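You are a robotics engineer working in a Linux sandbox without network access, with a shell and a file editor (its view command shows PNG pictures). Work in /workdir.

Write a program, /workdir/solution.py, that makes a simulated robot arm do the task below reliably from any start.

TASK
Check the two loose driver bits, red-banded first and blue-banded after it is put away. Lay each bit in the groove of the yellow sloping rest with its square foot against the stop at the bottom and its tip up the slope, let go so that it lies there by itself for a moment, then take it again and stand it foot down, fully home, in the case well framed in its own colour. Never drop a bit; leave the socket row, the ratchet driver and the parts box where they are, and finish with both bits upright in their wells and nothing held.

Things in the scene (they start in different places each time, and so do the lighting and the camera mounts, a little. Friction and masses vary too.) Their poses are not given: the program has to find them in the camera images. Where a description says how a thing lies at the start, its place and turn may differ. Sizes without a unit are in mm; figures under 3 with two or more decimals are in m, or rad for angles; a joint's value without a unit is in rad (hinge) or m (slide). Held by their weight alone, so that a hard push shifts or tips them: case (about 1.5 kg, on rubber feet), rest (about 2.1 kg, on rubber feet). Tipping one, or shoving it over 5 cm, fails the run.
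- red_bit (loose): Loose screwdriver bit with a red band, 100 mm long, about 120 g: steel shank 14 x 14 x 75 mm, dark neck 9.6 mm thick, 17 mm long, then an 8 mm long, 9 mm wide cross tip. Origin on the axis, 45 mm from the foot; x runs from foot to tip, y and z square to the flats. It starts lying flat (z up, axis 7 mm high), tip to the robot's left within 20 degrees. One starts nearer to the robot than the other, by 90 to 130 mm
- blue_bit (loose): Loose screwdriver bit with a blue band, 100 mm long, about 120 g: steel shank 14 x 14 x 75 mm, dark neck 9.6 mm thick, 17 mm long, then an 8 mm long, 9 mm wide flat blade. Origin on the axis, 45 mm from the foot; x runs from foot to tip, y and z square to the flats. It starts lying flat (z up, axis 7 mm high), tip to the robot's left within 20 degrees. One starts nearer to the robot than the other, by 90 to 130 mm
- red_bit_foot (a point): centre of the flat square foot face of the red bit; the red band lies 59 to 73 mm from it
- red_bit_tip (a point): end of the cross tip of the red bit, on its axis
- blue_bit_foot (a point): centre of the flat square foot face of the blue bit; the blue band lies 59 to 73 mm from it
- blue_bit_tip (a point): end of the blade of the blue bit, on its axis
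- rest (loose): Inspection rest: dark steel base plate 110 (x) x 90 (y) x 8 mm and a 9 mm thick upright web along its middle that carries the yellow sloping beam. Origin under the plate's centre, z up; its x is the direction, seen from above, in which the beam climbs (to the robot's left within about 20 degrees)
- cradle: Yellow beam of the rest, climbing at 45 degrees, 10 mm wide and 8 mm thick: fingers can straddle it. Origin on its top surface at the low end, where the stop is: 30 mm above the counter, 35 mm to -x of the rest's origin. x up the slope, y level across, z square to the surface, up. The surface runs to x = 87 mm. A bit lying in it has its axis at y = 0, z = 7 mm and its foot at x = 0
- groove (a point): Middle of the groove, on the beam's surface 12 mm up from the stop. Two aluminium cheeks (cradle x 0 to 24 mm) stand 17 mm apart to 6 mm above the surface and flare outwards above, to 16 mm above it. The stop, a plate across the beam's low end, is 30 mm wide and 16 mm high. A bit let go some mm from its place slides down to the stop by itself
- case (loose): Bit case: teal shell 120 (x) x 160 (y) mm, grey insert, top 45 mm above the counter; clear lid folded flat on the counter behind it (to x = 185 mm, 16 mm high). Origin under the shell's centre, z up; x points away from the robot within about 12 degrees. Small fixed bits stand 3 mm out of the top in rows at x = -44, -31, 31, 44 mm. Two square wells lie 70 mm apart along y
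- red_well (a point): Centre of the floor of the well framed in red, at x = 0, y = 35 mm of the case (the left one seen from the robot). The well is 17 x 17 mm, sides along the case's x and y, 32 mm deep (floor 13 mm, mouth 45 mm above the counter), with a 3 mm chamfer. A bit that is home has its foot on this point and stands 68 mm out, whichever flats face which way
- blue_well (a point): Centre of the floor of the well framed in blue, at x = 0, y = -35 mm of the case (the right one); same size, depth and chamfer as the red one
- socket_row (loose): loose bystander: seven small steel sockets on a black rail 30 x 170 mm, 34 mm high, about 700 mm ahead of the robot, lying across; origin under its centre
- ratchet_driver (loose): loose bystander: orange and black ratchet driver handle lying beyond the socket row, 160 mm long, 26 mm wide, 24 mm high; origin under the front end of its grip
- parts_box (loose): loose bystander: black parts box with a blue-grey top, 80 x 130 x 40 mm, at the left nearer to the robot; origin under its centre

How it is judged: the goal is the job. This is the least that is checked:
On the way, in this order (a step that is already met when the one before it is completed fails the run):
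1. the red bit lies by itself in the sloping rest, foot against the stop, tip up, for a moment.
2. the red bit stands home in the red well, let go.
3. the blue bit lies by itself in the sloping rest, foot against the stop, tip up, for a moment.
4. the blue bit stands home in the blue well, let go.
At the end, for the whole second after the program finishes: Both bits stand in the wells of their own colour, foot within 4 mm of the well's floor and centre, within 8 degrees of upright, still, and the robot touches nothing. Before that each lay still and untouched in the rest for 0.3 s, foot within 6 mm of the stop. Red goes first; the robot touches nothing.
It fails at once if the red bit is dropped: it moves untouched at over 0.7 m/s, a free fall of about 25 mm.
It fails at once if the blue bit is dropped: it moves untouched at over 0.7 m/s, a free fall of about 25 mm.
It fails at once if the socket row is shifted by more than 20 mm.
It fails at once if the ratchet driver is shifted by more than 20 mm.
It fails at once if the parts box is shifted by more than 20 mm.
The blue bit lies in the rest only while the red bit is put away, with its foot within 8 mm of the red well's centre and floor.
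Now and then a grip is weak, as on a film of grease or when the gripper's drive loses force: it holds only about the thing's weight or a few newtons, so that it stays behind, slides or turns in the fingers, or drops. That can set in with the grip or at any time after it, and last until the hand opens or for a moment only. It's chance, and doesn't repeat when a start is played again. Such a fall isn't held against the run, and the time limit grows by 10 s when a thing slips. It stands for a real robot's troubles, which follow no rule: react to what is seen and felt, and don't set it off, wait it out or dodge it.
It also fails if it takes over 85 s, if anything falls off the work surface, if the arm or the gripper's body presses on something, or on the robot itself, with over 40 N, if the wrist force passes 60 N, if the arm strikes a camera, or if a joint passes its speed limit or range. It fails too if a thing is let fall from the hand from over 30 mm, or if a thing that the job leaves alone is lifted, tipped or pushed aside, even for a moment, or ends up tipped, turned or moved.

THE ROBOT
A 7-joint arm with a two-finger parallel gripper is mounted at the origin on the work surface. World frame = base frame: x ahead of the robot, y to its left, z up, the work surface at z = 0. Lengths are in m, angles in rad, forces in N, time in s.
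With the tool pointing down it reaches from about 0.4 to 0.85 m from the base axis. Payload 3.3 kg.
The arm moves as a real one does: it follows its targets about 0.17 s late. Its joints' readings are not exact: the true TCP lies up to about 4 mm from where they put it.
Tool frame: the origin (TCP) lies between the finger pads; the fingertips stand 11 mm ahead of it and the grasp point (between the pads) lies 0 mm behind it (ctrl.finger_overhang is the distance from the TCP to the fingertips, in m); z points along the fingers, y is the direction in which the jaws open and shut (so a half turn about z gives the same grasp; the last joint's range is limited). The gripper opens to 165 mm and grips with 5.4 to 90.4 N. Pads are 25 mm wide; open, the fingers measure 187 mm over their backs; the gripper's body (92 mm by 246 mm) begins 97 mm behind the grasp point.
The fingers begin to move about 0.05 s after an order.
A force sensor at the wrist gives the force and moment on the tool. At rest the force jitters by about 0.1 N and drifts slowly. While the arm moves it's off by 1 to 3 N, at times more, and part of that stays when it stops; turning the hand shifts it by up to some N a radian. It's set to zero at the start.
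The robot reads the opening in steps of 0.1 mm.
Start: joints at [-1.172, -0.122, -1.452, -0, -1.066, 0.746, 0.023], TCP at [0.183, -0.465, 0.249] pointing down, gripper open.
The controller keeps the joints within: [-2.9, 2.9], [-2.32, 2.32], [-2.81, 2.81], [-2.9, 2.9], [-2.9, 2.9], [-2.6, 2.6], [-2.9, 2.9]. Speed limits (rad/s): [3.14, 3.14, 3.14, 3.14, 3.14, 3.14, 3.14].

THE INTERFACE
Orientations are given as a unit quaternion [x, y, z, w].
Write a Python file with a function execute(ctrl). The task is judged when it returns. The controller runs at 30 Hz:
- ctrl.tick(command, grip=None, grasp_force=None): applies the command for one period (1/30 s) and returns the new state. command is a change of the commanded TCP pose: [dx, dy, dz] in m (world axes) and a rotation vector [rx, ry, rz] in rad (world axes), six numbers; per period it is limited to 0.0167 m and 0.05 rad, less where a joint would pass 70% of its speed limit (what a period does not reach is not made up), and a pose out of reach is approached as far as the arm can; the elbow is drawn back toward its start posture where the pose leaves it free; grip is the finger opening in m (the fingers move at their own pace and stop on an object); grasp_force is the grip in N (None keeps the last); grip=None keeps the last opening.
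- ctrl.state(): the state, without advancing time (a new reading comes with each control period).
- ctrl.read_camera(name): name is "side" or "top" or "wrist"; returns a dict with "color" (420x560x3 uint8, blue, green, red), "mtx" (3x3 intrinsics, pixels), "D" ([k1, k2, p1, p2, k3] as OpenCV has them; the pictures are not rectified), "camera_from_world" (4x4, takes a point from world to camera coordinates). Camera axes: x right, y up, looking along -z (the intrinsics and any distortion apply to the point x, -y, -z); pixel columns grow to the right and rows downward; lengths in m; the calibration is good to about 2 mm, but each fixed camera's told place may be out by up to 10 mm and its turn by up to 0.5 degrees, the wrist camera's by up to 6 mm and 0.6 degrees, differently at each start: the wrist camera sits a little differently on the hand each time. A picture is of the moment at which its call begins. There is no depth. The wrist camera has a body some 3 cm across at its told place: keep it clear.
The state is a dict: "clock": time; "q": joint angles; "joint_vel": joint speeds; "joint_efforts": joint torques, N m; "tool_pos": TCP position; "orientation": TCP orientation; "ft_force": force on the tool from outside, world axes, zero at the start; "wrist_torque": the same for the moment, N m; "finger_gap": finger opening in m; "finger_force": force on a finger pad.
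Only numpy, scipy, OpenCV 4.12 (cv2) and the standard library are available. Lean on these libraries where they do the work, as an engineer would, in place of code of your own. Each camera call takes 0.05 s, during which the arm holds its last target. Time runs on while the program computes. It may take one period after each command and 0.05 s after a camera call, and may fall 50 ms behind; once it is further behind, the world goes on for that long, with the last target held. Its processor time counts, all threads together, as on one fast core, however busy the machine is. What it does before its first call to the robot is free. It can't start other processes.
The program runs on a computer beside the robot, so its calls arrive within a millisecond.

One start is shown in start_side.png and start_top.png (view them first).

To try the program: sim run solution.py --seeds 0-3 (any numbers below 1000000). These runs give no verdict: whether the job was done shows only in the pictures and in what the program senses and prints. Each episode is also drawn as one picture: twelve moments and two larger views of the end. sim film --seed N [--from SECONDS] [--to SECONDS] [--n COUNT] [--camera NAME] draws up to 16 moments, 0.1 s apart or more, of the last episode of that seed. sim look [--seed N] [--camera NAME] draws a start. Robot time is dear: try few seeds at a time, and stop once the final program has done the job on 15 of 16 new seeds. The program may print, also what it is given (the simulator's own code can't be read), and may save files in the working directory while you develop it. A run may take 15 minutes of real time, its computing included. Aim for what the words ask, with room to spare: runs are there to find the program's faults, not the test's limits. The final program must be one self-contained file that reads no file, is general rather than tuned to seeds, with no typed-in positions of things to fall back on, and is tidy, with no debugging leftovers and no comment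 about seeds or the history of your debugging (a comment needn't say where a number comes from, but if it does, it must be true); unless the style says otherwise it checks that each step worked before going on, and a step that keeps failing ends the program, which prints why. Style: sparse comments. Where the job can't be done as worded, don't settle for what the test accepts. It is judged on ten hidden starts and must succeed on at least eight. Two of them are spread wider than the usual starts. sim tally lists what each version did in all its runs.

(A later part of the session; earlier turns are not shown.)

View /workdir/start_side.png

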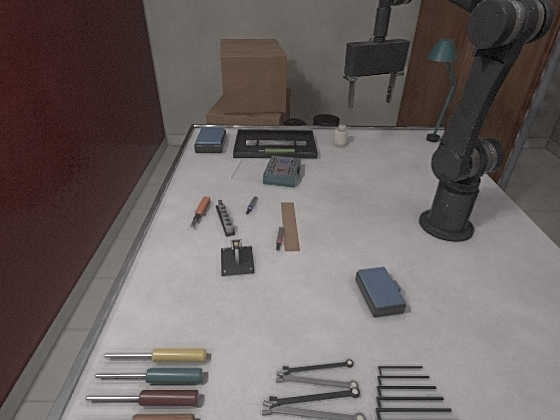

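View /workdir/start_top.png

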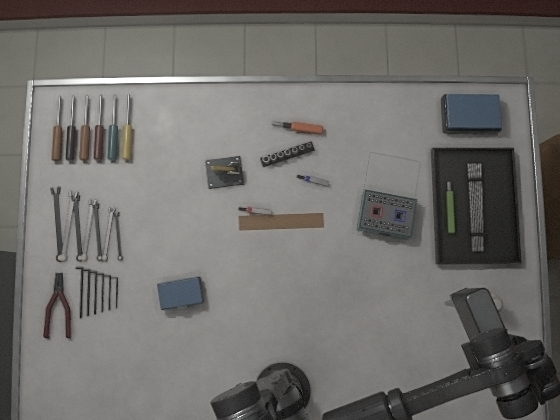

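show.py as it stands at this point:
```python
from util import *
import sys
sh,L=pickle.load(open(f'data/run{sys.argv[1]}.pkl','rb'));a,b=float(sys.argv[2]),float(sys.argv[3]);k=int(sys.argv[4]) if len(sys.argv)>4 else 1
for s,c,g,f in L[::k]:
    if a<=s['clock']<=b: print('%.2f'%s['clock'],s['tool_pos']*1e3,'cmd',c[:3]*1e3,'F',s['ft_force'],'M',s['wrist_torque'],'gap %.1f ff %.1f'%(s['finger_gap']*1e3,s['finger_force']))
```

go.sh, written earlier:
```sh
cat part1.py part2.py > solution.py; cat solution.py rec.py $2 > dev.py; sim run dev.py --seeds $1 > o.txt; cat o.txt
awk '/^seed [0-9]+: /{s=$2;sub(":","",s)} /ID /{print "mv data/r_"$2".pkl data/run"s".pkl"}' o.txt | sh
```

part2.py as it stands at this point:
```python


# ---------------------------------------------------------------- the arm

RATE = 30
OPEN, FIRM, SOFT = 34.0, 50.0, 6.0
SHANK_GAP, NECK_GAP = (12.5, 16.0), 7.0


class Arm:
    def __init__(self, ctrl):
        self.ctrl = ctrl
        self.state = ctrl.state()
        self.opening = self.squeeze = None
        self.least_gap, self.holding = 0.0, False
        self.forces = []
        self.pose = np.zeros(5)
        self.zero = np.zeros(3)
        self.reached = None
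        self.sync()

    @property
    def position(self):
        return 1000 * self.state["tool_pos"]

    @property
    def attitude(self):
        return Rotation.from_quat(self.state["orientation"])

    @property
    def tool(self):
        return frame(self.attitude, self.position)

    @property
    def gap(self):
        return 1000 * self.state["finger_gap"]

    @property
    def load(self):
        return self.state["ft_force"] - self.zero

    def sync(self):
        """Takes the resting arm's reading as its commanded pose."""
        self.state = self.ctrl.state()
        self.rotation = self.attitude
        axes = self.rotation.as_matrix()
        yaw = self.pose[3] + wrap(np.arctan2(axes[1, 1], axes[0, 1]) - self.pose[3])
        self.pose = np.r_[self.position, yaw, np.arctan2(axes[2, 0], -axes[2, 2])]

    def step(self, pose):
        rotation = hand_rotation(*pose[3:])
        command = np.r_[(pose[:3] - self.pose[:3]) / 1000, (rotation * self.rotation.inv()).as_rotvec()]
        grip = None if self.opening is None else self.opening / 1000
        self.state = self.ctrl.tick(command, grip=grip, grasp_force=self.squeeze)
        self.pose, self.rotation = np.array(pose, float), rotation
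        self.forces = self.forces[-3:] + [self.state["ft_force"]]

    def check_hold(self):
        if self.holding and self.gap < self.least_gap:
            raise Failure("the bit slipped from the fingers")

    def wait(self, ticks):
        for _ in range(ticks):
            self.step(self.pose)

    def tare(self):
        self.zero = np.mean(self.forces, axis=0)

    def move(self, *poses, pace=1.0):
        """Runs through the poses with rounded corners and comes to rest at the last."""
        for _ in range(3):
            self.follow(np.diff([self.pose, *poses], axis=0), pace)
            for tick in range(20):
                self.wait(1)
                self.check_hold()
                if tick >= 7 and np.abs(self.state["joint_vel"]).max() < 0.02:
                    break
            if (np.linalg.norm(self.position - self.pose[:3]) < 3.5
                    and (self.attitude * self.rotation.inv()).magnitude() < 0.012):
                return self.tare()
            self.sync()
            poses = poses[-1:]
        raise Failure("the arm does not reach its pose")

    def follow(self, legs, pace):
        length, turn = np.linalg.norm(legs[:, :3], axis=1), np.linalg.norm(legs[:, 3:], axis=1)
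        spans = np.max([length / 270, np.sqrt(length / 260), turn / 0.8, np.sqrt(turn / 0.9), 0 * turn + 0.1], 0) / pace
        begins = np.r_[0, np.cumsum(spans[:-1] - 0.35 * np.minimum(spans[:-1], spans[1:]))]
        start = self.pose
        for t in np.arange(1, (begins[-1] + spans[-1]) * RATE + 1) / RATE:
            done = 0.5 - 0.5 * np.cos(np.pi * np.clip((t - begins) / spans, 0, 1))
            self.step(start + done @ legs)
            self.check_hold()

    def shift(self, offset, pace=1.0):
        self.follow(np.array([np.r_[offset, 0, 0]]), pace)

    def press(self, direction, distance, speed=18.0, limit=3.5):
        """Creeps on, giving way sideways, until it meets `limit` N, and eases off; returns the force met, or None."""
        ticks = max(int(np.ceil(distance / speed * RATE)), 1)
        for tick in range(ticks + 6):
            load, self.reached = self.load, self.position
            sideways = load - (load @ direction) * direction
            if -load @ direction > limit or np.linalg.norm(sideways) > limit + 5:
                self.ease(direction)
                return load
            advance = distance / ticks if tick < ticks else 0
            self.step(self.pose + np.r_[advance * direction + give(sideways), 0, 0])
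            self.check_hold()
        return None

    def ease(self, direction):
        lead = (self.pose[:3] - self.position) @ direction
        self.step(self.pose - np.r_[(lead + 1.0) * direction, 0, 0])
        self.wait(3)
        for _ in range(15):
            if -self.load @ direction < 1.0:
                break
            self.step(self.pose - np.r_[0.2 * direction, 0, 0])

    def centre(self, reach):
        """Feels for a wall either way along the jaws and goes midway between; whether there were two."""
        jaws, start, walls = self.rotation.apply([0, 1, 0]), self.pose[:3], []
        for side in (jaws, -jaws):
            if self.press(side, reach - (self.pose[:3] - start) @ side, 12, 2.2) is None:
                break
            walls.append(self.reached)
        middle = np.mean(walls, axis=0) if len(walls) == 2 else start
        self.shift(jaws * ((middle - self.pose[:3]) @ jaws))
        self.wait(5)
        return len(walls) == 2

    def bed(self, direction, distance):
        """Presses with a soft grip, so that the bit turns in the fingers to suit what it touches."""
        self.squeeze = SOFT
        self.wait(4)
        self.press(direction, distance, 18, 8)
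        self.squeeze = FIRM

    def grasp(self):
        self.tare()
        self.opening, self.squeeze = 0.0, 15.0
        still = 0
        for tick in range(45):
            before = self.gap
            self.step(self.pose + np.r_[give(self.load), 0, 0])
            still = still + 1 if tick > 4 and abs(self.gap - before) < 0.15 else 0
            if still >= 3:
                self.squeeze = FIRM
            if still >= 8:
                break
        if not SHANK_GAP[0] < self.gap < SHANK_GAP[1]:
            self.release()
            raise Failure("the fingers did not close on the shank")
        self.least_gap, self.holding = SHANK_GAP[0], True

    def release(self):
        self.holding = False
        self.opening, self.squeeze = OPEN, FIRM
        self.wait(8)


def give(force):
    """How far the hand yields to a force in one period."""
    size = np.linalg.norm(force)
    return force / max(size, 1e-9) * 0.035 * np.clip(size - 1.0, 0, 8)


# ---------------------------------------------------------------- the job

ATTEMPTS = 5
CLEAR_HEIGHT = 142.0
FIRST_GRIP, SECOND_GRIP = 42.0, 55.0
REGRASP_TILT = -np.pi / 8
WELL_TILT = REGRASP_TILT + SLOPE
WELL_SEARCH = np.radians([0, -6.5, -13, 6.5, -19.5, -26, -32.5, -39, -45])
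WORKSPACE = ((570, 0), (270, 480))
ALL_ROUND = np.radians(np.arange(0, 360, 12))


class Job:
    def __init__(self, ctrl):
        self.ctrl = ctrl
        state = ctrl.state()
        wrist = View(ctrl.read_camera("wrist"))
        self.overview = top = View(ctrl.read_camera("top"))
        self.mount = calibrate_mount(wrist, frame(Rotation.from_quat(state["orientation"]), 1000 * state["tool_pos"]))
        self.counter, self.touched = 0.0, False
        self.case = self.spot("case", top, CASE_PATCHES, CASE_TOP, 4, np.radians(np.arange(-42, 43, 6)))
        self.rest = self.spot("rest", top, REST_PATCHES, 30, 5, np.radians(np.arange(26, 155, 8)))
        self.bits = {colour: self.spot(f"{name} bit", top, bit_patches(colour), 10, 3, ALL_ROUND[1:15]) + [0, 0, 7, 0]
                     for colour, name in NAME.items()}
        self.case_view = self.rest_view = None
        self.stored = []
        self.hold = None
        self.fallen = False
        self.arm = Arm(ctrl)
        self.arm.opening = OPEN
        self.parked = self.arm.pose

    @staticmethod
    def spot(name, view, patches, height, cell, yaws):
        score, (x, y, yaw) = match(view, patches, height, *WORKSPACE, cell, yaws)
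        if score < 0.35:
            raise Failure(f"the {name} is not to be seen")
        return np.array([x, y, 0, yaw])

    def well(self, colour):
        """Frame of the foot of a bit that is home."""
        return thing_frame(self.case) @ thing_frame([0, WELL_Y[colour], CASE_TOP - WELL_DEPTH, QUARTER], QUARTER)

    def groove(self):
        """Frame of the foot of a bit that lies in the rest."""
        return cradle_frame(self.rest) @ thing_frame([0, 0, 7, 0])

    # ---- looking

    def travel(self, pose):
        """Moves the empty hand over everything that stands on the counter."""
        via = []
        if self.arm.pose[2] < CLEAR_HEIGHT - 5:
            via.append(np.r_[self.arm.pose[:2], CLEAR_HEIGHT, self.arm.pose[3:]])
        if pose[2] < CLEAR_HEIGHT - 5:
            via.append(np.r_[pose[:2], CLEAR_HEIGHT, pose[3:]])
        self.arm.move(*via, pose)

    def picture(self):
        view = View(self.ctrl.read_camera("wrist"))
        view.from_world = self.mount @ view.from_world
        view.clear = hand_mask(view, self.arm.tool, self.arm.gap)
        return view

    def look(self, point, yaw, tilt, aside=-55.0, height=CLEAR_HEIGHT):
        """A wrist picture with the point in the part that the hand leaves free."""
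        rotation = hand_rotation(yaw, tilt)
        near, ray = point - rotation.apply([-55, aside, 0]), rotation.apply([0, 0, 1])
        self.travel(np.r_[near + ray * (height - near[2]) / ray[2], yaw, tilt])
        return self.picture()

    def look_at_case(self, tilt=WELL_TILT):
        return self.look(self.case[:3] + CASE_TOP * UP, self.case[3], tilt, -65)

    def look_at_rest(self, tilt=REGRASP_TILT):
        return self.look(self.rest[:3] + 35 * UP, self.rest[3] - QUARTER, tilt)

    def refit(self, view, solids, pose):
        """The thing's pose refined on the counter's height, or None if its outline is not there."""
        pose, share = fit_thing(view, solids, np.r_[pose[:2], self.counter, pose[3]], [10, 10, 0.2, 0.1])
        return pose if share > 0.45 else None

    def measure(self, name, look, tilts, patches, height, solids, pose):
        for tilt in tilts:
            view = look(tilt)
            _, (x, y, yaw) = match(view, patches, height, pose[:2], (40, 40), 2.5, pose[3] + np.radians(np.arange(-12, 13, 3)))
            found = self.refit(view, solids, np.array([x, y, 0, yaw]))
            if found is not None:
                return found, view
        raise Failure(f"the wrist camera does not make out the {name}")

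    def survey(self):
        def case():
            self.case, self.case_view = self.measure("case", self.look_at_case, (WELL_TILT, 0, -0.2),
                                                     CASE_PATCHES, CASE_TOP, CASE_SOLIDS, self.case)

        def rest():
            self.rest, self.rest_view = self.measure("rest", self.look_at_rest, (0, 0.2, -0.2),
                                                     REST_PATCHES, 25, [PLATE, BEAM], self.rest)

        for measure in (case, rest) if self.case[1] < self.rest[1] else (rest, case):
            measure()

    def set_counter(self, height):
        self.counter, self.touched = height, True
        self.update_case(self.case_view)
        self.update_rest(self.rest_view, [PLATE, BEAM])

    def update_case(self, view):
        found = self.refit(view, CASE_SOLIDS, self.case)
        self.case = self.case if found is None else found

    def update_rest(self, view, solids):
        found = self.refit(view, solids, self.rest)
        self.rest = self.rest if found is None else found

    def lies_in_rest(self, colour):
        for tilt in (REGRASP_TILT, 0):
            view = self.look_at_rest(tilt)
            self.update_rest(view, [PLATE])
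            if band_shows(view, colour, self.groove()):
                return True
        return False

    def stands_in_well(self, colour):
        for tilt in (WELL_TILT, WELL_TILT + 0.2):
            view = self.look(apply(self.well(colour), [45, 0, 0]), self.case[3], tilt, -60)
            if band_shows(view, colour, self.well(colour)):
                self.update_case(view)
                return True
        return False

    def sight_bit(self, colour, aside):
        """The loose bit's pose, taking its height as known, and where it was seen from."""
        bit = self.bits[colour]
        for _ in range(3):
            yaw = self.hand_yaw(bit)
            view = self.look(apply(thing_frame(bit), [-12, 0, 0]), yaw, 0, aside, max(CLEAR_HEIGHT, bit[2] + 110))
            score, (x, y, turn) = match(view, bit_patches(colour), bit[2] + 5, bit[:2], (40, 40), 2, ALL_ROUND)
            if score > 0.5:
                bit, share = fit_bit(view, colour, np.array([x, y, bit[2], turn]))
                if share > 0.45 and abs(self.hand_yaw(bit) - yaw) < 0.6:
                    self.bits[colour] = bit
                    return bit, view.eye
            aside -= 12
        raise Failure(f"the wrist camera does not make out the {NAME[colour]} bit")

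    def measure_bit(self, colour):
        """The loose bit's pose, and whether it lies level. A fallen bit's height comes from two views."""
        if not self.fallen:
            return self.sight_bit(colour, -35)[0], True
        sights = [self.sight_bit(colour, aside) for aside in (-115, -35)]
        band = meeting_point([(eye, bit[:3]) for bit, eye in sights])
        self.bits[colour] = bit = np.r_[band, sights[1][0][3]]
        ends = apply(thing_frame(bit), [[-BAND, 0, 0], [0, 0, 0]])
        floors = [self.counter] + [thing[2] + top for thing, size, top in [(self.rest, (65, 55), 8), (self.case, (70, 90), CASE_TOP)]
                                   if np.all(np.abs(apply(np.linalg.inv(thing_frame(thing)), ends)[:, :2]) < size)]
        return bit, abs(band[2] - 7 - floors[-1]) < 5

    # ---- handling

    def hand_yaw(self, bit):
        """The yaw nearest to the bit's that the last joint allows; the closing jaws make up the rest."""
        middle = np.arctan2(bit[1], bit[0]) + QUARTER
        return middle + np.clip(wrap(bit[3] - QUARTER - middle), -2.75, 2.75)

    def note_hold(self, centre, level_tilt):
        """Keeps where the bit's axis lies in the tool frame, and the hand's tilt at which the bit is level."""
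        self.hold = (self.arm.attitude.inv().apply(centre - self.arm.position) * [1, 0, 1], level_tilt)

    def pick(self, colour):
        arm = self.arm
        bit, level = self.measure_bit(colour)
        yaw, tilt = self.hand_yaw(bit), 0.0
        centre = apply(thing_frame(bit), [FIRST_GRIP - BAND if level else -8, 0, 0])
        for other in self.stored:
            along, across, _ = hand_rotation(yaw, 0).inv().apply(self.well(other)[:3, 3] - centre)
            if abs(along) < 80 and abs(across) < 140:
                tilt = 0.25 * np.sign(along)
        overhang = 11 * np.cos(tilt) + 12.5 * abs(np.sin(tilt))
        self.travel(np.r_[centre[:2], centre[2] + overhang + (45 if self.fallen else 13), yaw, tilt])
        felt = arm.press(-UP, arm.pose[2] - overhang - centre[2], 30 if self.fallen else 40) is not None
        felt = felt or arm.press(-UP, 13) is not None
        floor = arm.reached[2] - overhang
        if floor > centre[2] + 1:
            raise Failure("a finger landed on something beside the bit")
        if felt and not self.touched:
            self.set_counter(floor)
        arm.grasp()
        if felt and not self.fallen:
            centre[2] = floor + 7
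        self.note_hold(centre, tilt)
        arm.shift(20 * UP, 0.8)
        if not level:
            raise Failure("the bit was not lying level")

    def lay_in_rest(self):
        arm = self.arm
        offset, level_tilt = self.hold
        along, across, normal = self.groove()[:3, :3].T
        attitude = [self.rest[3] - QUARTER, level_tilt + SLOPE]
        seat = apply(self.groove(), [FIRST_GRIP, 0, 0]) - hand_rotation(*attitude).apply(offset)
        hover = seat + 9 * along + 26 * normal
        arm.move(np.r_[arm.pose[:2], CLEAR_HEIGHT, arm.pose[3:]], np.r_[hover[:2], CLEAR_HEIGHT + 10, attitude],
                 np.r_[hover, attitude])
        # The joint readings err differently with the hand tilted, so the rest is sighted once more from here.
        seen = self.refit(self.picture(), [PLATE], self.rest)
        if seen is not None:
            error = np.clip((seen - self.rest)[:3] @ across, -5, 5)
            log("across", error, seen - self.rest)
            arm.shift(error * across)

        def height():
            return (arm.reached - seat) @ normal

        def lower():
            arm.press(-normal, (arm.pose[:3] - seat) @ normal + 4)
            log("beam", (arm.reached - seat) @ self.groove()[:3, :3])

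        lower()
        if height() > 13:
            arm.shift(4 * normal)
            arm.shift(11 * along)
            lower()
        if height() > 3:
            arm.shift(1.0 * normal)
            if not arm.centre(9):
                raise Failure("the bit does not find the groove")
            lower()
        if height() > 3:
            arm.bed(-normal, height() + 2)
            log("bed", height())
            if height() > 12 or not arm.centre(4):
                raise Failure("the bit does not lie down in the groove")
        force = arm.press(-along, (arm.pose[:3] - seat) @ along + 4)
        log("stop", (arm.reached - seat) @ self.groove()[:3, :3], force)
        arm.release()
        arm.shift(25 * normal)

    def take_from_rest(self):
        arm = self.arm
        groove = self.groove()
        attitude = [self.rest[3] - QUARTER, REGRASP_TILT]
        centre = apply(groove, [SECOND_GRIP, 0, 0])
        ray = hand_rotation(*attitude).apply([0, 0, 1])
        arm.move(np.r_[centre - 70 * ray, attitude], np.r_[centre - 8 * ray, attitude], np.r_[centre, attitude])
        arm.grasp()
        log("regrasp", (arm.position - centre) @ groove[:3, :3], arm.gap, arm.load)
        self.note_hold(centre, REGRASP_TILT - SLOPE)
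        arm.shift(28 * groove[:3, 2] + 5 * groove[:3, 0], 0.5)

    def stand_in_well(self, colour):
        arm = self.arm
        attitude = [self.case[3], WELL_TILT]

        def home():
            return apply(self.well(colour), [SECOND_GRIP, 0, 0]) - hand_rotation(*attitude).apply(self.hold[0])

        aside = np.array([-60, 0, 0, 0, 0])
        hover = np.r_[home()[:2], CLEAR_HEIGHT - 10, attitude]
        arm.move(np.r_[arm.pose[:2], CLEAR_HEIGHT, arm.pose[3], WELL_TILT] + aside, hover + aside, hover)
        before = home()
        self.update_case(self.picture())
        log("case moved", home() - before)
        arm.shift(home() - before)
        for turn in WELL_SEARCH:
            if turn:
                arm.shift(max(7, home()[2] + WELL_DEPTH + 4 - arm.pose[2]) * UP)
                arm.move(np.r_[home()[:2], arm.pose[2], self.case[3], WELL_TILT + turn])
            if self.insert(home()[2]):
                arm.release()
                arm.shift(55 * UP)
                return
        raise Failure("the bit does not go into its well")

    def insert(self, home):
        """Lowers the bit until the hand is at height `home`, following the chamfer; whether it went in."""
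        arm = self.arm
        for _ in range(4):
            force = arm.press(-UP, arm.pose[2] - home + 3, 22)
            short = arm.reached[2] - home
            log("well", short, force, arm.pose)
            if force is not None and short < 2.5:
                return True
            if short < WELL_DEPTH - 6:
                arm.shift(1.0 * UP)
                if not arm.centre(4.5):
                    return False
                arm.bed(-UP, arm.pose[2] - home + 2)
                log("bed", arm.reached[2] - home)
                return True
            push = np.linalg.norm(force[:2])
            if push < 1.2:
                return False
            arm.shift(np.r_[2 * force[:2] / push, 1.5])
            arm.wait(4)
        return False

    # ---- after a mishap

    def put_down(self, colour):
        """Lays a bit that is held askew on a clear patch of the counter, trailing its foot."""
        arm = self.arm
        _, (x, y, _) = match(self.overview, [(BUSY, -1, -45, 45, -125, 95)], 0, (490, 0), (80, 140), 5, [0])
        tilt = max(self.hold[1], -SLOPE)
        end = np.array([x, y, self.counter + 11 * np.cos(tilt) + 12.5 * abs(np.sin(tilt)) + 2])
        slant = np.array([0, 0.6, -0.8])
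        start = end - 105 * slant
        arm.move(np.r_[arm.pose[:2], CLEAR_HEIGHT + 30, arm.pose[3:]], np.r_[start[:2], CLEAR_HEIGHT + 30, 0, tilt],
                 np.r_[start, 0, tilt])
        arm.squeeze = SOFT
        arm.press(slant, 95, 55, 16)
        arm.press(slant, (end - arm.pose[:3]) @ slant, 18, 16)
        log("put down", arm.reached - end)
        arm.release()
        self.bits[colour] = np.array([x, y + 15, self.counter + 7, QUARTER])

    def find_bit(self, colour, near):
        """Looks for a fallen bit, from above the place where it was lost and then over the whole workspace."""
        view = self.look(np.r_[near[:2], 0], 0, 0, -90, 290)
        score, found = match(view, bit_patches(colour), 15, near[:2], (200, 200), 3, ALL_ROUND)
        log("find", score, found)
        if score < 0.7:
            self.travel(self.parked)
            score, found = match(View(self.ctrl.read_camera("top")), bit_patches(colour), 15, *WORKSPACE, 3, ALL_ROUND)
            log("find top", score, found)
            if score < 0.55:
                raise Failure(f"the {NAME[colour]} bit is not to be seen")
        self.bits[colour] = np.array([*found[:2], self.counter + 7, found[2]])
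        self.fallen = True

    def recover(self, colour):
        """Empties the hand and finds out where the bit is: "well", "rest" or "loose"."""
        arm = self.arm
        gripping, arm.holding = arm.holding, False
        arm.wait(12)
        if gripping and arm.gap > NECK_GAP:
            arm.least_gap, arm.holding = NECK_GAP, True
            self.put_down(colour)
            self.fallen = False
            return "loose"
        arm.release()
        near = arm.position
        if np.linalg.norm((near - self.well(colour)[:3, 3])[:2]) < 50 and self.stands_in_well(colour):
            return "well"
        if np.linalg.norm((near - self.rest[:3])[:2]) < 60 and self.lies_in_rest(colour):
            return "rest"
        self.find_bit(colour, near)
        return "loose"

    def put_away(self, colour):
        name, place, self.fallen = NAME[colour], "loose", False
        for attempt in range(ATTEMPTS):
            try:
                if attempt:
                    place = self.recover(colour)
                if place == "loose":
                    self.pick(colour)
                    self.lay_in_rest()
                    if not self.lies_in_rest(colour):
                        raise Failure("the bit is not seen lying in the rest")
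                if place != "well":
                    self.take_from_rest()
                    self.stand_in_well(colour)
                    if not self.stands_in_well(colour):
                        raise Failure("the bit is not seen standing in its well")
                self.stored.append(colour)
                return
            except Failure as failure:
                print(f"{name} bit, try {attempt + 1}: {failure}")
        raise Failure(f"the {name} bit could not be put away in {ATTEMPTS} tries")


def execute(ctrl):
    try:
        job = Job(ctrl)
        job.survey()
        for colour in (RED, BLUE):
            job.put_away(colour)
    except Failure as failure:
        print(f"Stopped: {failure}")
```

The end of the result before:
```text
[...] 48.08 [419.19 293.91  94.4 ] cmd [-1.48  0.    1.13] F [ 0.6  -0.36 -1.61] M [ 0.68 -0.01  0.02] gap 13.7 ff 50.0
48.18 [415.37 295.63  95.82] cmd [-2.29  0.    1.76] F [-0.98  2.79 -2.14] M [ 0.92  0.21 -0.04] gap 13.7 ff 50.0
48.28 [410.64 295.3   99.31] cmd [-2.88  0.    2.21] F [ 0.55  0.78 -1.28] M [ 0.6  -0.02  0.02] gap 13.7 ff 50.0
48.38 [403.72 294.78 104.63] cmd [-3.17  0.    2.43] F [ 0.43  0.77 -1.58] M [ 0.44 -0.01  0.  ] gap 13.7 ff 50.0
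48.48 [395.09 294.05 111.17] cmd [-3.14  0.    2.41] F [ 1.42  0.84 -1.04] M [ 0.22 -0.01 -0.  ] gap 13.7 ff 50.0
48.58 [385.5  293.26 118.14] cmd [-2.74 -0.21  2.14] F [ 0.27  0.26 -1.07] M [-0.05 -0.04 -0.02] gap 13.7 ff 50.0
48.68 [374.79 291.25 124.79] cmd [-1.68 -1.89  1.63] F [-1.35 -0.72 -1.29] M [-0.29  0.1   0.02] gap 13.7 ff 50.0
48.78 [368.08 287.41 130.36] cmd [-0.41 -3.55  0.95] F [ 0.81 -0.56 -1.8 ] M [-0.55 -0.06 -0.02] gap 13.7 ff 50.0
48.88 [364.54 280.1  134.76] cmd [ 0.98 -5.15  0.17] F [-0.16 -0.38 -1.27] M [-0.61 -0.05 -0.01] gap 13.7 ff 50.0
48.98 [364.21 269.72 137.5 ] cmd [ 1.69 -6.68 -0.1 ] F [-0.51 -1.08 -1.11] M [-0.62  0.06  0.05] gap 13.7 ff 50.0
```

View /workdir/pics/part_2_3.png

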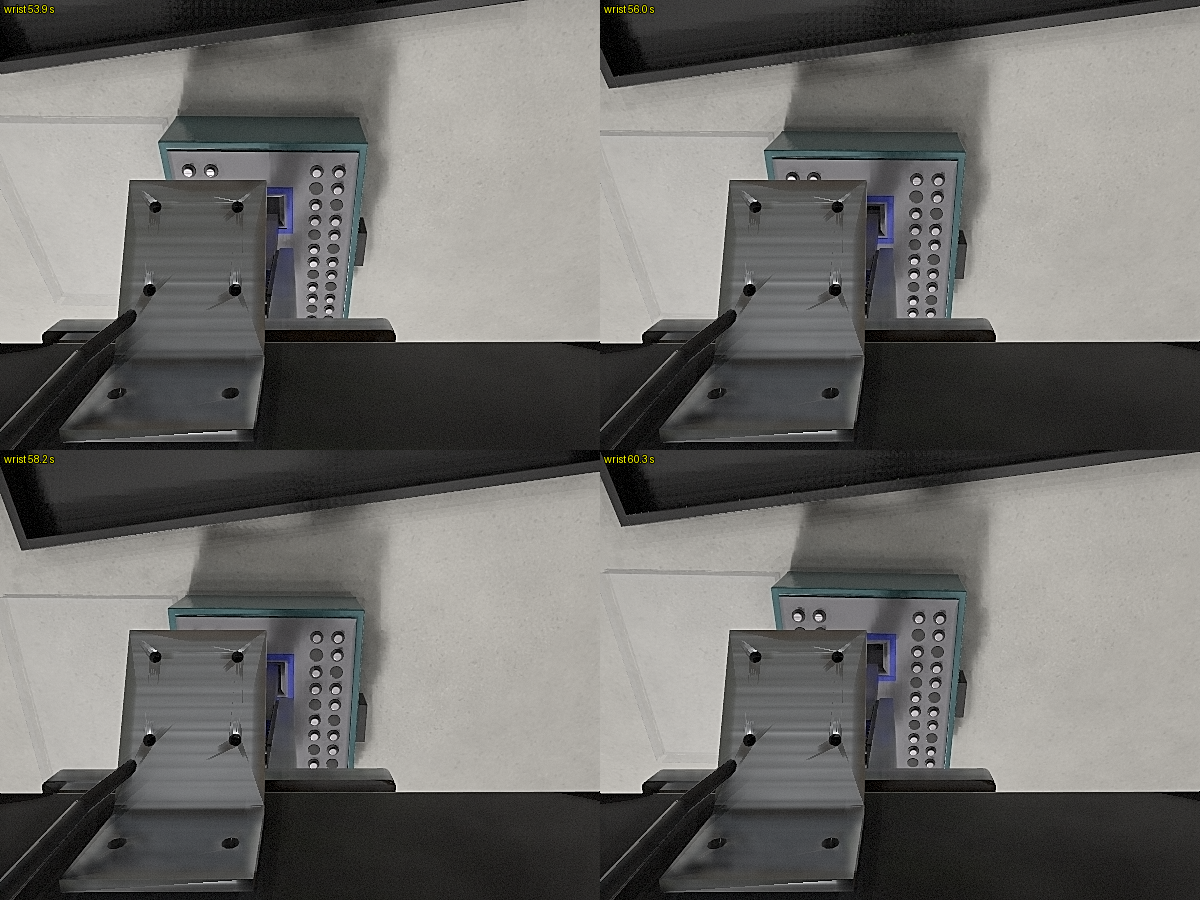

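```bash
cd /workdir; python3 - <<'E'
s=open('part2.py').read()
def cut(a,b,new):
    global s
    i=s.index(a);j=s.index(b,i) if b else len(s);s=s[:i]+new+s[j:]
def rep(a,b):
    global s
    assert a in s,a
    s=s.replace(a,b)
rep("WELL_SEARCH = np.radians([0, -6.5, -13, 6.5, -19.5, -26, -32.5, -39, -45])\n","")
rep("OPEN, FIRM, SOFT = 34.0, 50.0, 6.0","OPEN, FIRM, SOFT = 34.0, 65.0, 6.0")
rep("self.forces[-3:]","self.forces[-4:]");rep("np.mean(self.forces, axis=0)","np.median(self.forces, axis=0)")
rep("speed=18.0, limit=3.5","speed=18.0, limit=2.4")
rep("(lead + 1.0) * direction","(lead + 1.3) * direction");rep("0.2 * direction, 0, 0","0.35 * direction, 0, 0");rep("direction < 1.0:","direction < 1.5:")
rep("[length / 270, np.sqrt(length / 260), turn / 0.8, np.sqrt(turn / 0.9), 0 * turn + 0.1]","[length / 300, np.sqrt(length / 340), turn / 0.9, np.sqrt(turn / 1.1), 0 * turn + 0.1]")
rep("tick >= 7 and","tick >= 6 and")
rep("    def bed(self",'''    def scrape(self, direction, distance, bottom):
        """Drags the bit lightly over a surface until it is blocked or sinks to `bottom`; says which."""
        for _ in range(int(distance / 11 * RATE)):
            if self.position[2] < bottom:
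                return "sunk"
            load = self.load
            drag = -load @ direction
            if drag > min(3 + 0.9 * max(load[2], 0), 10):
                self.step(self.pose - np.r_[((self.pose[:3] - self.position) @ direction) * direction, 0, 0])
                return "blocked"
            rise = np.interp(load[2], [1, 2.2, 6, 12], [-0.4, 0, 0, 0.4])
            across = load + drag * direction - load[2] * UP
            self.step(self.pose + np.r_[direction * 11 / RATE + rise * UP + give(across), 0, 0])
            self.check_hold()
        return "free"

    def bed(self''')
cut("        for turn in WELL_SEARCH","    # ---- after a mishap",'''        self.insert(home())
        arm.release()
        arm.shift(55 * UP)

    def insert(self, home):
        """Lowers the bit to the well's floor, feeling for the mouth if the bit has moved in the fingers."""
        arm = self.arm

        def lower():
            force = arm.press(-UP, arm.pose[2] - home[2] + 3, 24)
            log("well", arm.reached - home, force)
            return None if force is None else arm.reached[2] - home[2]

        short = lower()
        if short is not None and short < 3:
            return
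        if short is not None and short > WELL_DEPTH - 6:
            self.find_mouth(arm.reached[2] - 6)
        if not arm.centre(4.5):
            raise Failure("the bit is not in its well")
        arm.squeeze = SOFT
        arm.shift((home - arm.pose[:3]) @ self.well(RED)[:3, 2] * self.well(RED)[:3, 2], 0.4)
        arm.wait(4)
        arm.press(-UP, arm.pose[2] - home[2] + 3, 24, 4)
        log("bed", arm.reached - home)

    def find_mouth(self, bottom):
        """A bit that turns in the fingers swings its foot away from the hand, so the long stroke is towards it."""
        direction = self.well(RED)[:3, 2]
        for stroke, distance in enumerate((5, 30, 7, 7, 7)):
            direction = -direction
            outcome = self.arm.scrape(direction, distance, bottom)
            log("scrape", outcome, self.arm.position, self.arm.load)
            if outcome == "sunk":
                return self.arm.ease(-UP)
            if outcome == "free" and stroke == 1:
                break
        raise Failure("the bit does not find its well")

''')
rep("30 if self.fallen else 40)","30 if self.fallen else 40, 4)")
rep("        force = arm.press(-along, (arm.pose[:3] - seat) @ along + 4)","        force = arm.press(-np.cos(0.15) * along - np.sin(0.15) * normal, (arm.pose[:3] - seat) @ along + 4, 20, 3.5)")
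rep('''        lower()
        if height() > 13:''','''        lower()
        if height() > 13:''')
open('part2.py','w').write(s)
E
cat > t_ins.py <<'E'

def _ins(self,home,_f=Job.insert):
    arm=self.arm;p=arm.pose.copy();ax=self.well(RED)[:3,:3]
    for dx,dy,dt in [(0,2.5,0),(0,0,11),(2.8,0,4),(0,-2,20),(0,-3,0),(-2.5,1,0)]:
        log('TRIAL',dx,dy,dt);off=dx*ax[:,1]-dy*ax[:,2];o=np.r_[off,0,np.radians(dt)]
        arm.move(np.r_[p[:2],home[2]+42,p[3:]]+o)
        try:_f(self,home+off)
        except Failure as e: log('FAIL',e)
        if arm.squeeze==SOFT and arm.reached[2]<home[2]+6:
            arm.release();arm.move(np.r_[arm.pose[:2],home[2]+2,p[3:]]);arm.move(np.r_[home,p[3:]]);arm.grasp()
        arm.squeeze=FIRM;arm.shift(40*UP,.5)
    raise SystemError
Job.insert=_ins
E
sh go.sh 2-3 t_ins.py
```

```text
seed 2: ran (59.97 s, 0.4 s of it while the program computed)
  peaks (forces smoothed over 0.04 s; joint_speed as a share of its limit): {'wrist_N': 10.9, 'joint_speed': 0.52}
  printed:
    5.8 measure_bit (array([537.49,  15.68,   7.  ,   1.61]), True)
    8.6 set_counter -1.46 [613.68 187.43  -1.21  -0.18] [ 509.74 -252.34   -1.53    1.32]
    11.4 across -1.73 [ 0.24 -6.08  0.15  0.01]
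    13.4 beam [10.16 -2.03  0.31]
    14.2 stop [ 1.9  -1.84  1.57] [1.75 1.41 4.13]
    16.8 lies_in_rest True [ 508.68 -252.86   -1.5     1.32]
    18.5 regrasp [ 1.7  -0.75 -0.77] 13.69 [-0.32  0.69  3.21]
    22.0 case moved [ 0.36 -0.24 -0.1 ]
    22.1 TRIAL 0 2.5 0
    23.6 well [ 0.24  2.78 32.81] [-1.   -0.25  7.66]
    24.1 scrape free [621.63 226.52 103.4 ] [-0.23 -0.73  0.69]
    25.3 scrape blocked [620.89 220.44  99.47] [1.38 6.39 0.52]
    26.0 scrape free [619.67 223.56  94.97] [ 0.07 -0.18  0.89]
    26.0 scrape sunk [619.67 223.56  94.97] [ 0.07 -0.18  0.89]
    27.2 FAIL the bit is not in its well
    27.9 TRIAL 0 0 11
    29.8 well [ 0.76  1.34 32.8 ] [-1.46 -1.1   5.47]
    30.2 scrape free [620.48 226.93 103.16] [-0.56  0.18 -0.18]
    32.0 scrape blocked [617.98 211.26  97.43] [0.47 4.43 1.48]
    32.4 scrape sunk [618.84 213.6   94.91] [-0.81  0.11 -0.15]
    33.5 FAIL the bit is not in its well
    34.2 TRIAL 2.8 0 4
    35.8 well [ 1.22  0.8  32.88] [-0.64 -0.27  2.88]
    36.2 scrape free [617.03 227.25 102.08] [ 0.02  0.12 -0.11]
    37.5 scrape blocked [618.15 217.57  98.67] [2.17 3.91 1.34]
    38.1 scrape free [618.69 220.99  97.35] [ 3.33 -2.82  0.39]
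    38.7 scrape free [618.93 221.06  96.75] [ 1.35 -0.66 -0.28]
    39.0 scrape sunk [618.88 220.7   95.18] [ 2.15 -0.42  1.22]
    40.0 FAIL the bit is not in its well
    40.7 TRIAL 0 -2 20
    42.6 well [ 0.47  1.49 32.81] [-0.85 -0.81  4.77]
    43.0 scrape free [620.32 224.76 102.87] [-0.3  -0.28  0.05]
    45.4 scrape blocked [617.   203.34  96.19] [0.6  4.26 0.75]
    45.6 scrape sunk [617.02 204.08  95.08] [0.33 1.14 1.56]
    46.6 FAIL the bit is not in its well
    47.3 TRIAL 0 -3 0
    49.3 well [ 1.25  0.92 32.45] [-1.23 -0.38  6.54]
    49.7 scrape free [619.92 223.26 102.73] [ 0.16  0.49 -0.09]
    50.7 scrape blocked [621.57 220.5   99.23] [0.88 2.86 2.01]
    51.2 scrape sunk [619.69 222.28  94.79] [-0.34 -1.81 -0.56]
    52.6 FAIL the bit is not in its well
    53.3 TRIAL -2.5 1 0
    54.8 well [ 0.88  0.81 32.59] [-1.54 -1.5   6.07]
    55.3 scrape free [622.76 227.63 102.79] [-0.52 -0.1   0.35]
    58.0 scrape free [618.75 201.57 101.26] [0.25 2.55 6.17]
    58.0 FAIL the bit does not find its well
    Traceback (most recent call last):
      File "/workdir/dev.py", line 889, in execute
        try:_execute(REC)
            ~~~~~~~~^^^^^
      File "/workdir/dev.py", line 860, in execute
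        job.put_away(colour)
        ~~~~~~~~~~~~^^^^^^^^
      File "/workdir/dev.py", line 845, in put_away
        self.stand_in_well(colour)
        ~~~~~~~~~~~~~~~~~~^^^^^^^^
      File "/workdir/dev.py", line 741, in stand_in_well
        self.insert(home())
        ~~~~~~~~~~~^^^^^^^^
      File "/workdir/dev.py", line 904, in _ins
        raise SystemError
    SystemError
    
    ID 891252204
seed 3: ran (64.49 s, 0.42 s of it while the program computed)
  peaks (forces smoothed over 0.04 s; joint_speed as a share of its limit): {'wrist_N': 15.58, 'joint_speed': 0.51}
  printed:
    6.5 measure_bit (array([482.29,  84.7 ,   6.99,   1.62]), True)
    9.7 set_counter -1.54 [ 591.74 -338.46   -1.26   -0.13] [418.26 311.97  -1.53   1.62]
    12.5 across -1.47 [ 1.27  4.58 -0.01  0.01]
    14.6 beam [ 8.68 -1.4  -0.94]
    15.6 stop [ 2.92 -1.29  1.1 ] [0.98 1.53 6.29]
    18.1 lies_in_rest True [418.27 311.16  -1.56   1.62]
    19.9 regrasp [-0.02 -0.19 -1.98] 13.57 [-0.11  0.21  2.39]
    23.9 case moved [ 0.53 -0.06 -0.12]
    24.0 TRIAL 0 2.5 0
    25.6 well [ 0.18  1.92 32.56] [-0.1   0.37  7.68]
    26.0 scrape free [ 597.74 -297.09   99.73] [0.18 0.15 0.06]
    27.3 scrape blocked [ 596.98 -304.44   96.94] [1.52 4.8  1.46]
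    27.8 scrape sunk [ 596.13 -302.37   92.97] [ 0.47 -0.47  0.16]
    31.3 bed [-0.66  1.2   1.09]
    33.5 TRIAL 0 0 11
    35.6 well [ 0.24  1.67 30.02] [-0.06 -0.61  7.61]
    36.0 scrape free [ 597.74 -298.28   99.34] [-0.2  -0.05  0.6 ]
    37.7 scrape blocked [ 595.27 -310.24   93.85] [0.38 5.79 2.59]
    38.3 scrape sunk [ 596.23 -306.79   90.42] [-0.4  -0.13  0.74]
    39.5 FAIL the bit is not in its well
    40.2 TRIAL 2.8 0 4
    42.0 well [-0.03  1.1  30.18] [ 0.29 -0.75  5.38]
    42.5 scrape free [ 594.35 -299.11   97.02] [ 0.22 -0.82  1.27]
    45.2 scrape free [ 591.15 -322.74   97.05] [0.69 2.88 6.05]
    45.2 FAIL the bit does not find its well
    45.9 TRIAL 0 -2 20
    47.9 well [ 0.32  1.4  31.39] [ 0.14 -1.59  2.61]
    48.3 scrape free [ 596.62 -300.36  100.61] [0.16 0.35 0.02]
    50.3 scrape sunk [ 594.62 -316.88   91.98] [1.38 3.16 2.61]
    51.5 FAIL the bit is not in its well
    52.2 TRIAL 0 -3 0
    54.3 well [-0.19  0.95 29.51] [0.36 0.42 9.6 ]
    54.7 scrape free [ 597.22 -302.13   96.12] [-0.05 -1.02  5.9 ]
    57.4 scrape free [ 593.19 -326.41   96.3 ] [-0.07  2.26  5.73]
    57.4 FAIL the bit does not find its well
    58.1 TRIAL -2.5 1 0
    60.0 well [ 0.    1.25 29.32] [0.14 0.26 6.93]
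    60.4 scrape free [ 599.51 -299.44   96.52] [ 0.06 -0.32  0.82]
    61.1 scrape sunk [ 599.49 -299.2    89.56] [-0.48  0.3   1.76]
    62.5 FAIL the bit is not in its well
    Traceback (most recent call last):
      File "/workdir/dev.py", line 889, in execute
        try:_execute(REC)
            ~~~~~~~~^^^^^
      File "/workdir/dev.py", line 860, in execute
        job.put_away(colour)
        ~~~~~~~~~~~~^^^^^^^^
      File "/workdir/dev.py", line 845, in put_away
        self.stand_in_well(colour)
        ~~~~~~~~~~~~~~~~~~^^^^^^^^
      File "/workdir/dev.py", line 741, in stand_in_well
        self.insert(home())
        ~~~~~~~~~~~^^^^^^^^
      File "/workdir/dev.py", line 904, in _ins
        raise SystemError
    SystemError
    
    ID 751653975
seed 2 drawn, picture: /workdir/pics/film_60_2.png
seed 3 drawn, picture: /workdir/pics/film_60_3.png
2 run
```

```bash
cd /workdir; python3 show.py 2 25.8 27.3 2|cut -c1-75; echo; python3 show.py 2 54.3 57 2|cut -c1-75;echo; python3 show.py 2 32.2 33.6 2|cut -c1-75
```

```text
25.83 [619.34 222.26  96.21] cmd [ 0.07  0.36 -0.25] F [ 0.57 -0.54 -0.74] 
25.90 [619.43 222.1   95.51] cmd [ 0.07  0.36 -0.39] F [ 0.13 -3.43 -1.52] 
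25.97 [619.67 223.56  94.97] cmd [ 0.07  0.36 -0.4 ] F [-0.31 -0.92 -1.16] 
26.03 [619.9  225.01  94.59] cmd [0. 0. 0.] F [-0.61 -3.49  0.17] M [-1.45 
26.10 [620.01 225.28  94.65] cmd [0. 0. 0.] F [-1.34 -6.41 -0.33] M [-2.16 
26.17 [620.04 225.37  94.67] cmd [ 0.34 -0.24  0.04] F [-1.57 -7.2  -1.02] 
26.23 [620.09 225.39  94.68] cmd [ 0.33 -0.26  0.03] F [-2.47 -7.2  -0.94] 
26.30 [620.17 225.41  94.68] cmd [ 0.33 -0.26  0.03] F [-3.22 -7.19 -0.65] 
26.37 [620.23 225.42  94.67] cmd [ 0.33 -0.27  0.05] F [-3.55 -7.41 -0.9 ] 
26.43 [620.27 225.43  94.67] cmd [0. 0. 0.] F [-3.44 -7.52 -0.43] M [-2.43 
26.50 [620.22 225.4   94.73] cmd [0. 0. 0.] F [-2.8  -6.65 -3.29] M [-2.5  
26.57 [620.1  225.35  94.74] cmd [-0.42 -0.1  -0.04] F [-1.78 -6.66 -3.63] 
26.63 [620.   225.31  94.73] cmd [-0.42 -0.09 -0.05] F [-1.09 -6.01 -3.61] 
26.70 [619.88 225.27  94.74] cmd [-0.42 -0.08 -0.05] F [-0.56 -5.49 -4.27] 
26.77 [619.68 225.22  94.83] cmd [-0.02 -0.12 -0.05] F [-0.01 -5.17 -3.61] 
26.83 [619.51 225.21  95.17] cmd [-0.02 -0.1  -0.05] F [ 0.96 -4.81 -3.94] 
26.90 [619.4  225.26  95.48] cmd [-0.02 -0.11 -0.06] F [ 0.91 -5.46 -4.41] 
26.97 [619.32 225.32  95.58] cmd [ 0.86 -0.15  0.  ] F [ 0.93 -6.06 -4.93] 
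27.03 [619.3  225.32  95.58] cmd [ 1.48 -0.26  0.  ] F [ 0.89 -5.94 -4.71] 
27.10 [619.33 225.29  95.55] cmd [0. 0. 0.] F [ 0.93 -5.66 -3.12] M [-2.25 
27.17 [619.4  225.24  95.56] cmd [0. 0. 0.] F [ 0.94 -5.77 -3.45] M [-2.21 
27.23 [619.47 225.22  95.57] cmd [0. 0. 0.] F [ 0.74 -5.55 -3.67] M [-2.21 
27.30 [619.51 225.24  95.6 ] cmd [0.   0.   0.69] F [ 0.89 -5.58 -4.29] M [

54.30 [623.91 223.39 102.42] cmd [ 0.    0.   -0.79] F [-0.59 -0.73 -1.43] 
54.37 [623.84 223.75 100.98] cmd [ 0.    0.   -0.79] F [-1.45 -1.72  4.21] 
54.43 [623.95 223.91 100.86] cmd [0. 0. 0.] F [-2.16 -2.78  7.  ] M [-0.6  
54.50 [623.96 223.91 100.88] cmd [0. 0. 0.] F [-2.34 -2.82  7.22] M [-0.64 
54.57 [623.96 223.91 100.88] cmd [0.   0.   0.35] F [-2.17 -3.1   7.  ] M [
54.63 [623.93 223.9  100.88] cmd [0.   0.   0.35] F [-1.4  -2.76  6.71] M [
54.70 [623.91 223.89 100.97] cmd [0.   0.   0.35] F [-1.24 -2.85  4.78] M [
54.77 [623.89 223.88 101.08] cmd [0.   0.   0.35] F [-0.63 -2.55  2.41] M [
54.83 [623.73 224.05 101.26] cmd [0.   0.   0.35] F [ 0.27 -0.99 -0.89] M [
54.90 [622.84 224.41 101.57] cmd [ 0.07  0.36 -0.4 ] F [-0.66 -0.51 -1.29] 
54.97 [622.61 224.87 102.04] cmd [ 0.07  0.36 -0.4 ] F [-0.78 -0.44 -1.38] 
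55.03 [622.83 225.44 102.52] cmd [ 0.07  0.36 -0.4 ] F [-0.36 -0.76 -1.59] 
55.10 [622.81 226.03 102.73] cmd [ 0.07  0.36 -0.4 ] F [-0.41 -0.53 -1.45] 
55.17 [622.63 226.64 102.78] cmd [ 0.07  0.36 -0.4 ] F [-0.67 -0.63 -1.23] 
55.23 [622.58 227.29 102.76] cmd [ 0.07  0.36 -0.4 ] F [-0.46 -0.72 -1.48] 
55.30 [623.12 227.98 102.87] cmd [-0.07 -0.36 -0.4 ] F [-0.9  -0.07 -1.14] 
55.37 [623.91 228.62 102.97] cmd [-0.07 -0.36 -0.4 ] F [-0.11 -0.76 -1.4 ] 
55.43 [624.42 229.18 102.79] cmd [-0.07 -0.36 -0.4 ] F [-0.37 -0.23 -1.39] 
55.50 [624.74 229.65 102.51] cmd [-0.07 -0.36 -0.4 ] F [-0.3  -0.31 -1.4 ] 
55.57 [624.91 229.99 101.96] cmd [-0.07 -0.36 -0.4 ] F [-0.12 -0.37 -1.22] 
55.63 [624.78 229.81 101.24] cmd [-0.07 -0.36 -0.4 ] F [-0.77  0.77  3.34] 
55.70 [624.81 229.76 101.15] cmd [-0.08 -0.36  0.12] F [-2.07  0.29  8.14] 
55.77 [624.85 229.6  101.11] cmd [-0.11 -0.35  0.33] F [-2.48  0.75 10.08] 
55.83 [624.87 229.41 101.1 ] cmd [-0.12 -0.35  0.4 ] F [-2.37  1.94 10.45] 
55.90 [624.89 229.23 101.11] cmd [-0.14 -0.35  0.4 ] F [-2.66  2.88  9.37] 
55.97 [624.91 228.96 101.15] cmd [-0.15 -0.35  0.28] F [-1.91  3.8   7.07] 
56.03 [625.1  228.08 101.2 ] cmd [-0.11 -0.35  0.09] F [-1.19  2.12  4.59] 
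56.10 [625.11 227.   101.2 ] cmd [-0.07 -0.36  0.  ] F [-0.22  2.09  4.31] 
56.17 [624.93 225.47 101.15] cmd [-0.07 -0.36  0.05] F [0.22 2.33 5.12] M [
56.23 [624.69 224.08 101.1 ] cmd [-0.07 -0.36  0.05] F [0.22 2.84 4.27] M [
56.30 [624.52 222.94 101.02] cmd [-0.07 -0.36  0.02] F [-0.46  3.07  4.54] 
56.37 [624.36 221.85 101.03] cmd [-0.07 -0.36  0.03] F [0.25 2.87 4.83] M [
56.43 [624.23 220.92 101.03] cmd [-0.07 -0.36  0.03] F [0.16 3.28 4.24] M [
56.50 [624.11 220.02 101.03] cmd [-0.07 -0.36  0.  ] F [0.21 3.35 4.36] M [
56.57 [624.01 219.18 101.07] cmd [-0.07 -0.36  0.05] F [-0.09  3.35  5.14] 
56.63 [623.89 218.31 101.1 ] cmd [-0.07 -0.36  0.07] F [0.13 3.19 4.54] M [
56.70 [623.77 217.44 101.12] cmd [-0.07 -0.36  0.01] F [0.01 3.15 4.98] M [
56.77 [623.64 216.57 101.14] cmd [-0.07 -0.36  0.07] F [0.2  2.87 4.7 ] M [
56.83 [623.5  215.7  101.14] cmd [-0.07 -0.36  0.03] F [0.22 2.94 4.7 ] M [
56.90 [623.42 214.79 101.16] cmd [-0.07 -0.36  0.02] F [0.43 2.89 4.  ] M [
56.97 [623.28 213.92 101.17] cmd [-0.07 -0.36  0.02] F [0.44 2.44 4.71] M [

32.23 [617.76 212.17  96.95] cmd [ 0.07  0.36 -0.4 ] F [-0.15 -0.61 -1.31] 
32.30 [617.96 212.57  96.59] cmd [ 0.07  0.36 -0.4 ] F [-0.3  -0.32 -1.2 ] 
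32.37 [618.38 213.04  95.84] cmd [ 0.07  0.36 -0.4 ] F [-0.12 -0.32 -1.25] 
32.43 [618.84 213.6   94.91] cmd [ 0.07  0.36 -0.4 ] F [-0.75 -0.52 -1.5 ] 
32.50 [619.14 214.24  93.97] cmd [0. 0. 0.] F [-0.75 -0.79 -2.01] M [-1.04 
32.57 [619.19 214.5   93.91] cmd [0. 0. 0.] F [-0.71 -3.43 -0.83] M [-1.44 
32.63 [619.2  214.84  93.94] cmd [ 0.35 -0.16  0.03] F [-1.06 -5.65  0.86] 
32.70 [619.25 214.93  94.  ] cmd [ 0.34 -0.22  0.05] F [-1.68 -5.81 -0.43] 
32.77 [619.33 214.93  94.04] cmd [ 0.34 -0.22  0.02] F [-1.49 -5.75 -0.91] 
32.83 [619.42 214.92  94.04] cmd [ 0.34 -0.22  0.02] F [-1.58 -5.9  -0.86] 
32.90 [619.49 214.94  94.05] cmd [ 0.34 -0.22  0.01] F [-1.61 -5.84 -1.31] 
32.97 [619.58 214.94  94.05] cmd [ 0.34 -0.23  0.01] F [-1.62 -5.97 -1.2 ] 
33.03 [619.67 214.92  94.08] cmd [-0.03 -0.16  0.01] F [-1.59 -5.93 -1.11] 
33.10 [619.72 214.85  94.06] cmd [-0.03 -0.15  0.01] F [-1.96 -5.37 -1.16] 
33.17 [619.77 214.75  94.06] cmd [-0.02 -0.13  0.01] F [-2.04 -4.58 -1.41] 
33.23 [619.83 214.67  94.09] cmd [-1.91  0.34  0.  ] F [-2.64 -4.01 -2.42] 
33.30 [619.83 214.64  94.13] cmd [-0.18  0.03  0.  ] F [-2.   -3.52 -3.31] 
33.37 [620.14 214.57  94.86] cmd [0. 0. 0.] F [-1.37 -3.5  -3.  ] M [-1.95 
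33.43 [620.16 214.58  95.44] cmd [0. 0. 0.] F [-1.04 -3.69 -3.2 ] M [-2.08 
33.50 [620.07 214.6   95.76] cmd [0.   0.   0.23] F [-1.2  -3.93 -3.12] M [
33.57 [620.01 214.6   96.  ] cmd [0.   0.   1.14] F [-1.33 -3.9  -3.73] M [
```

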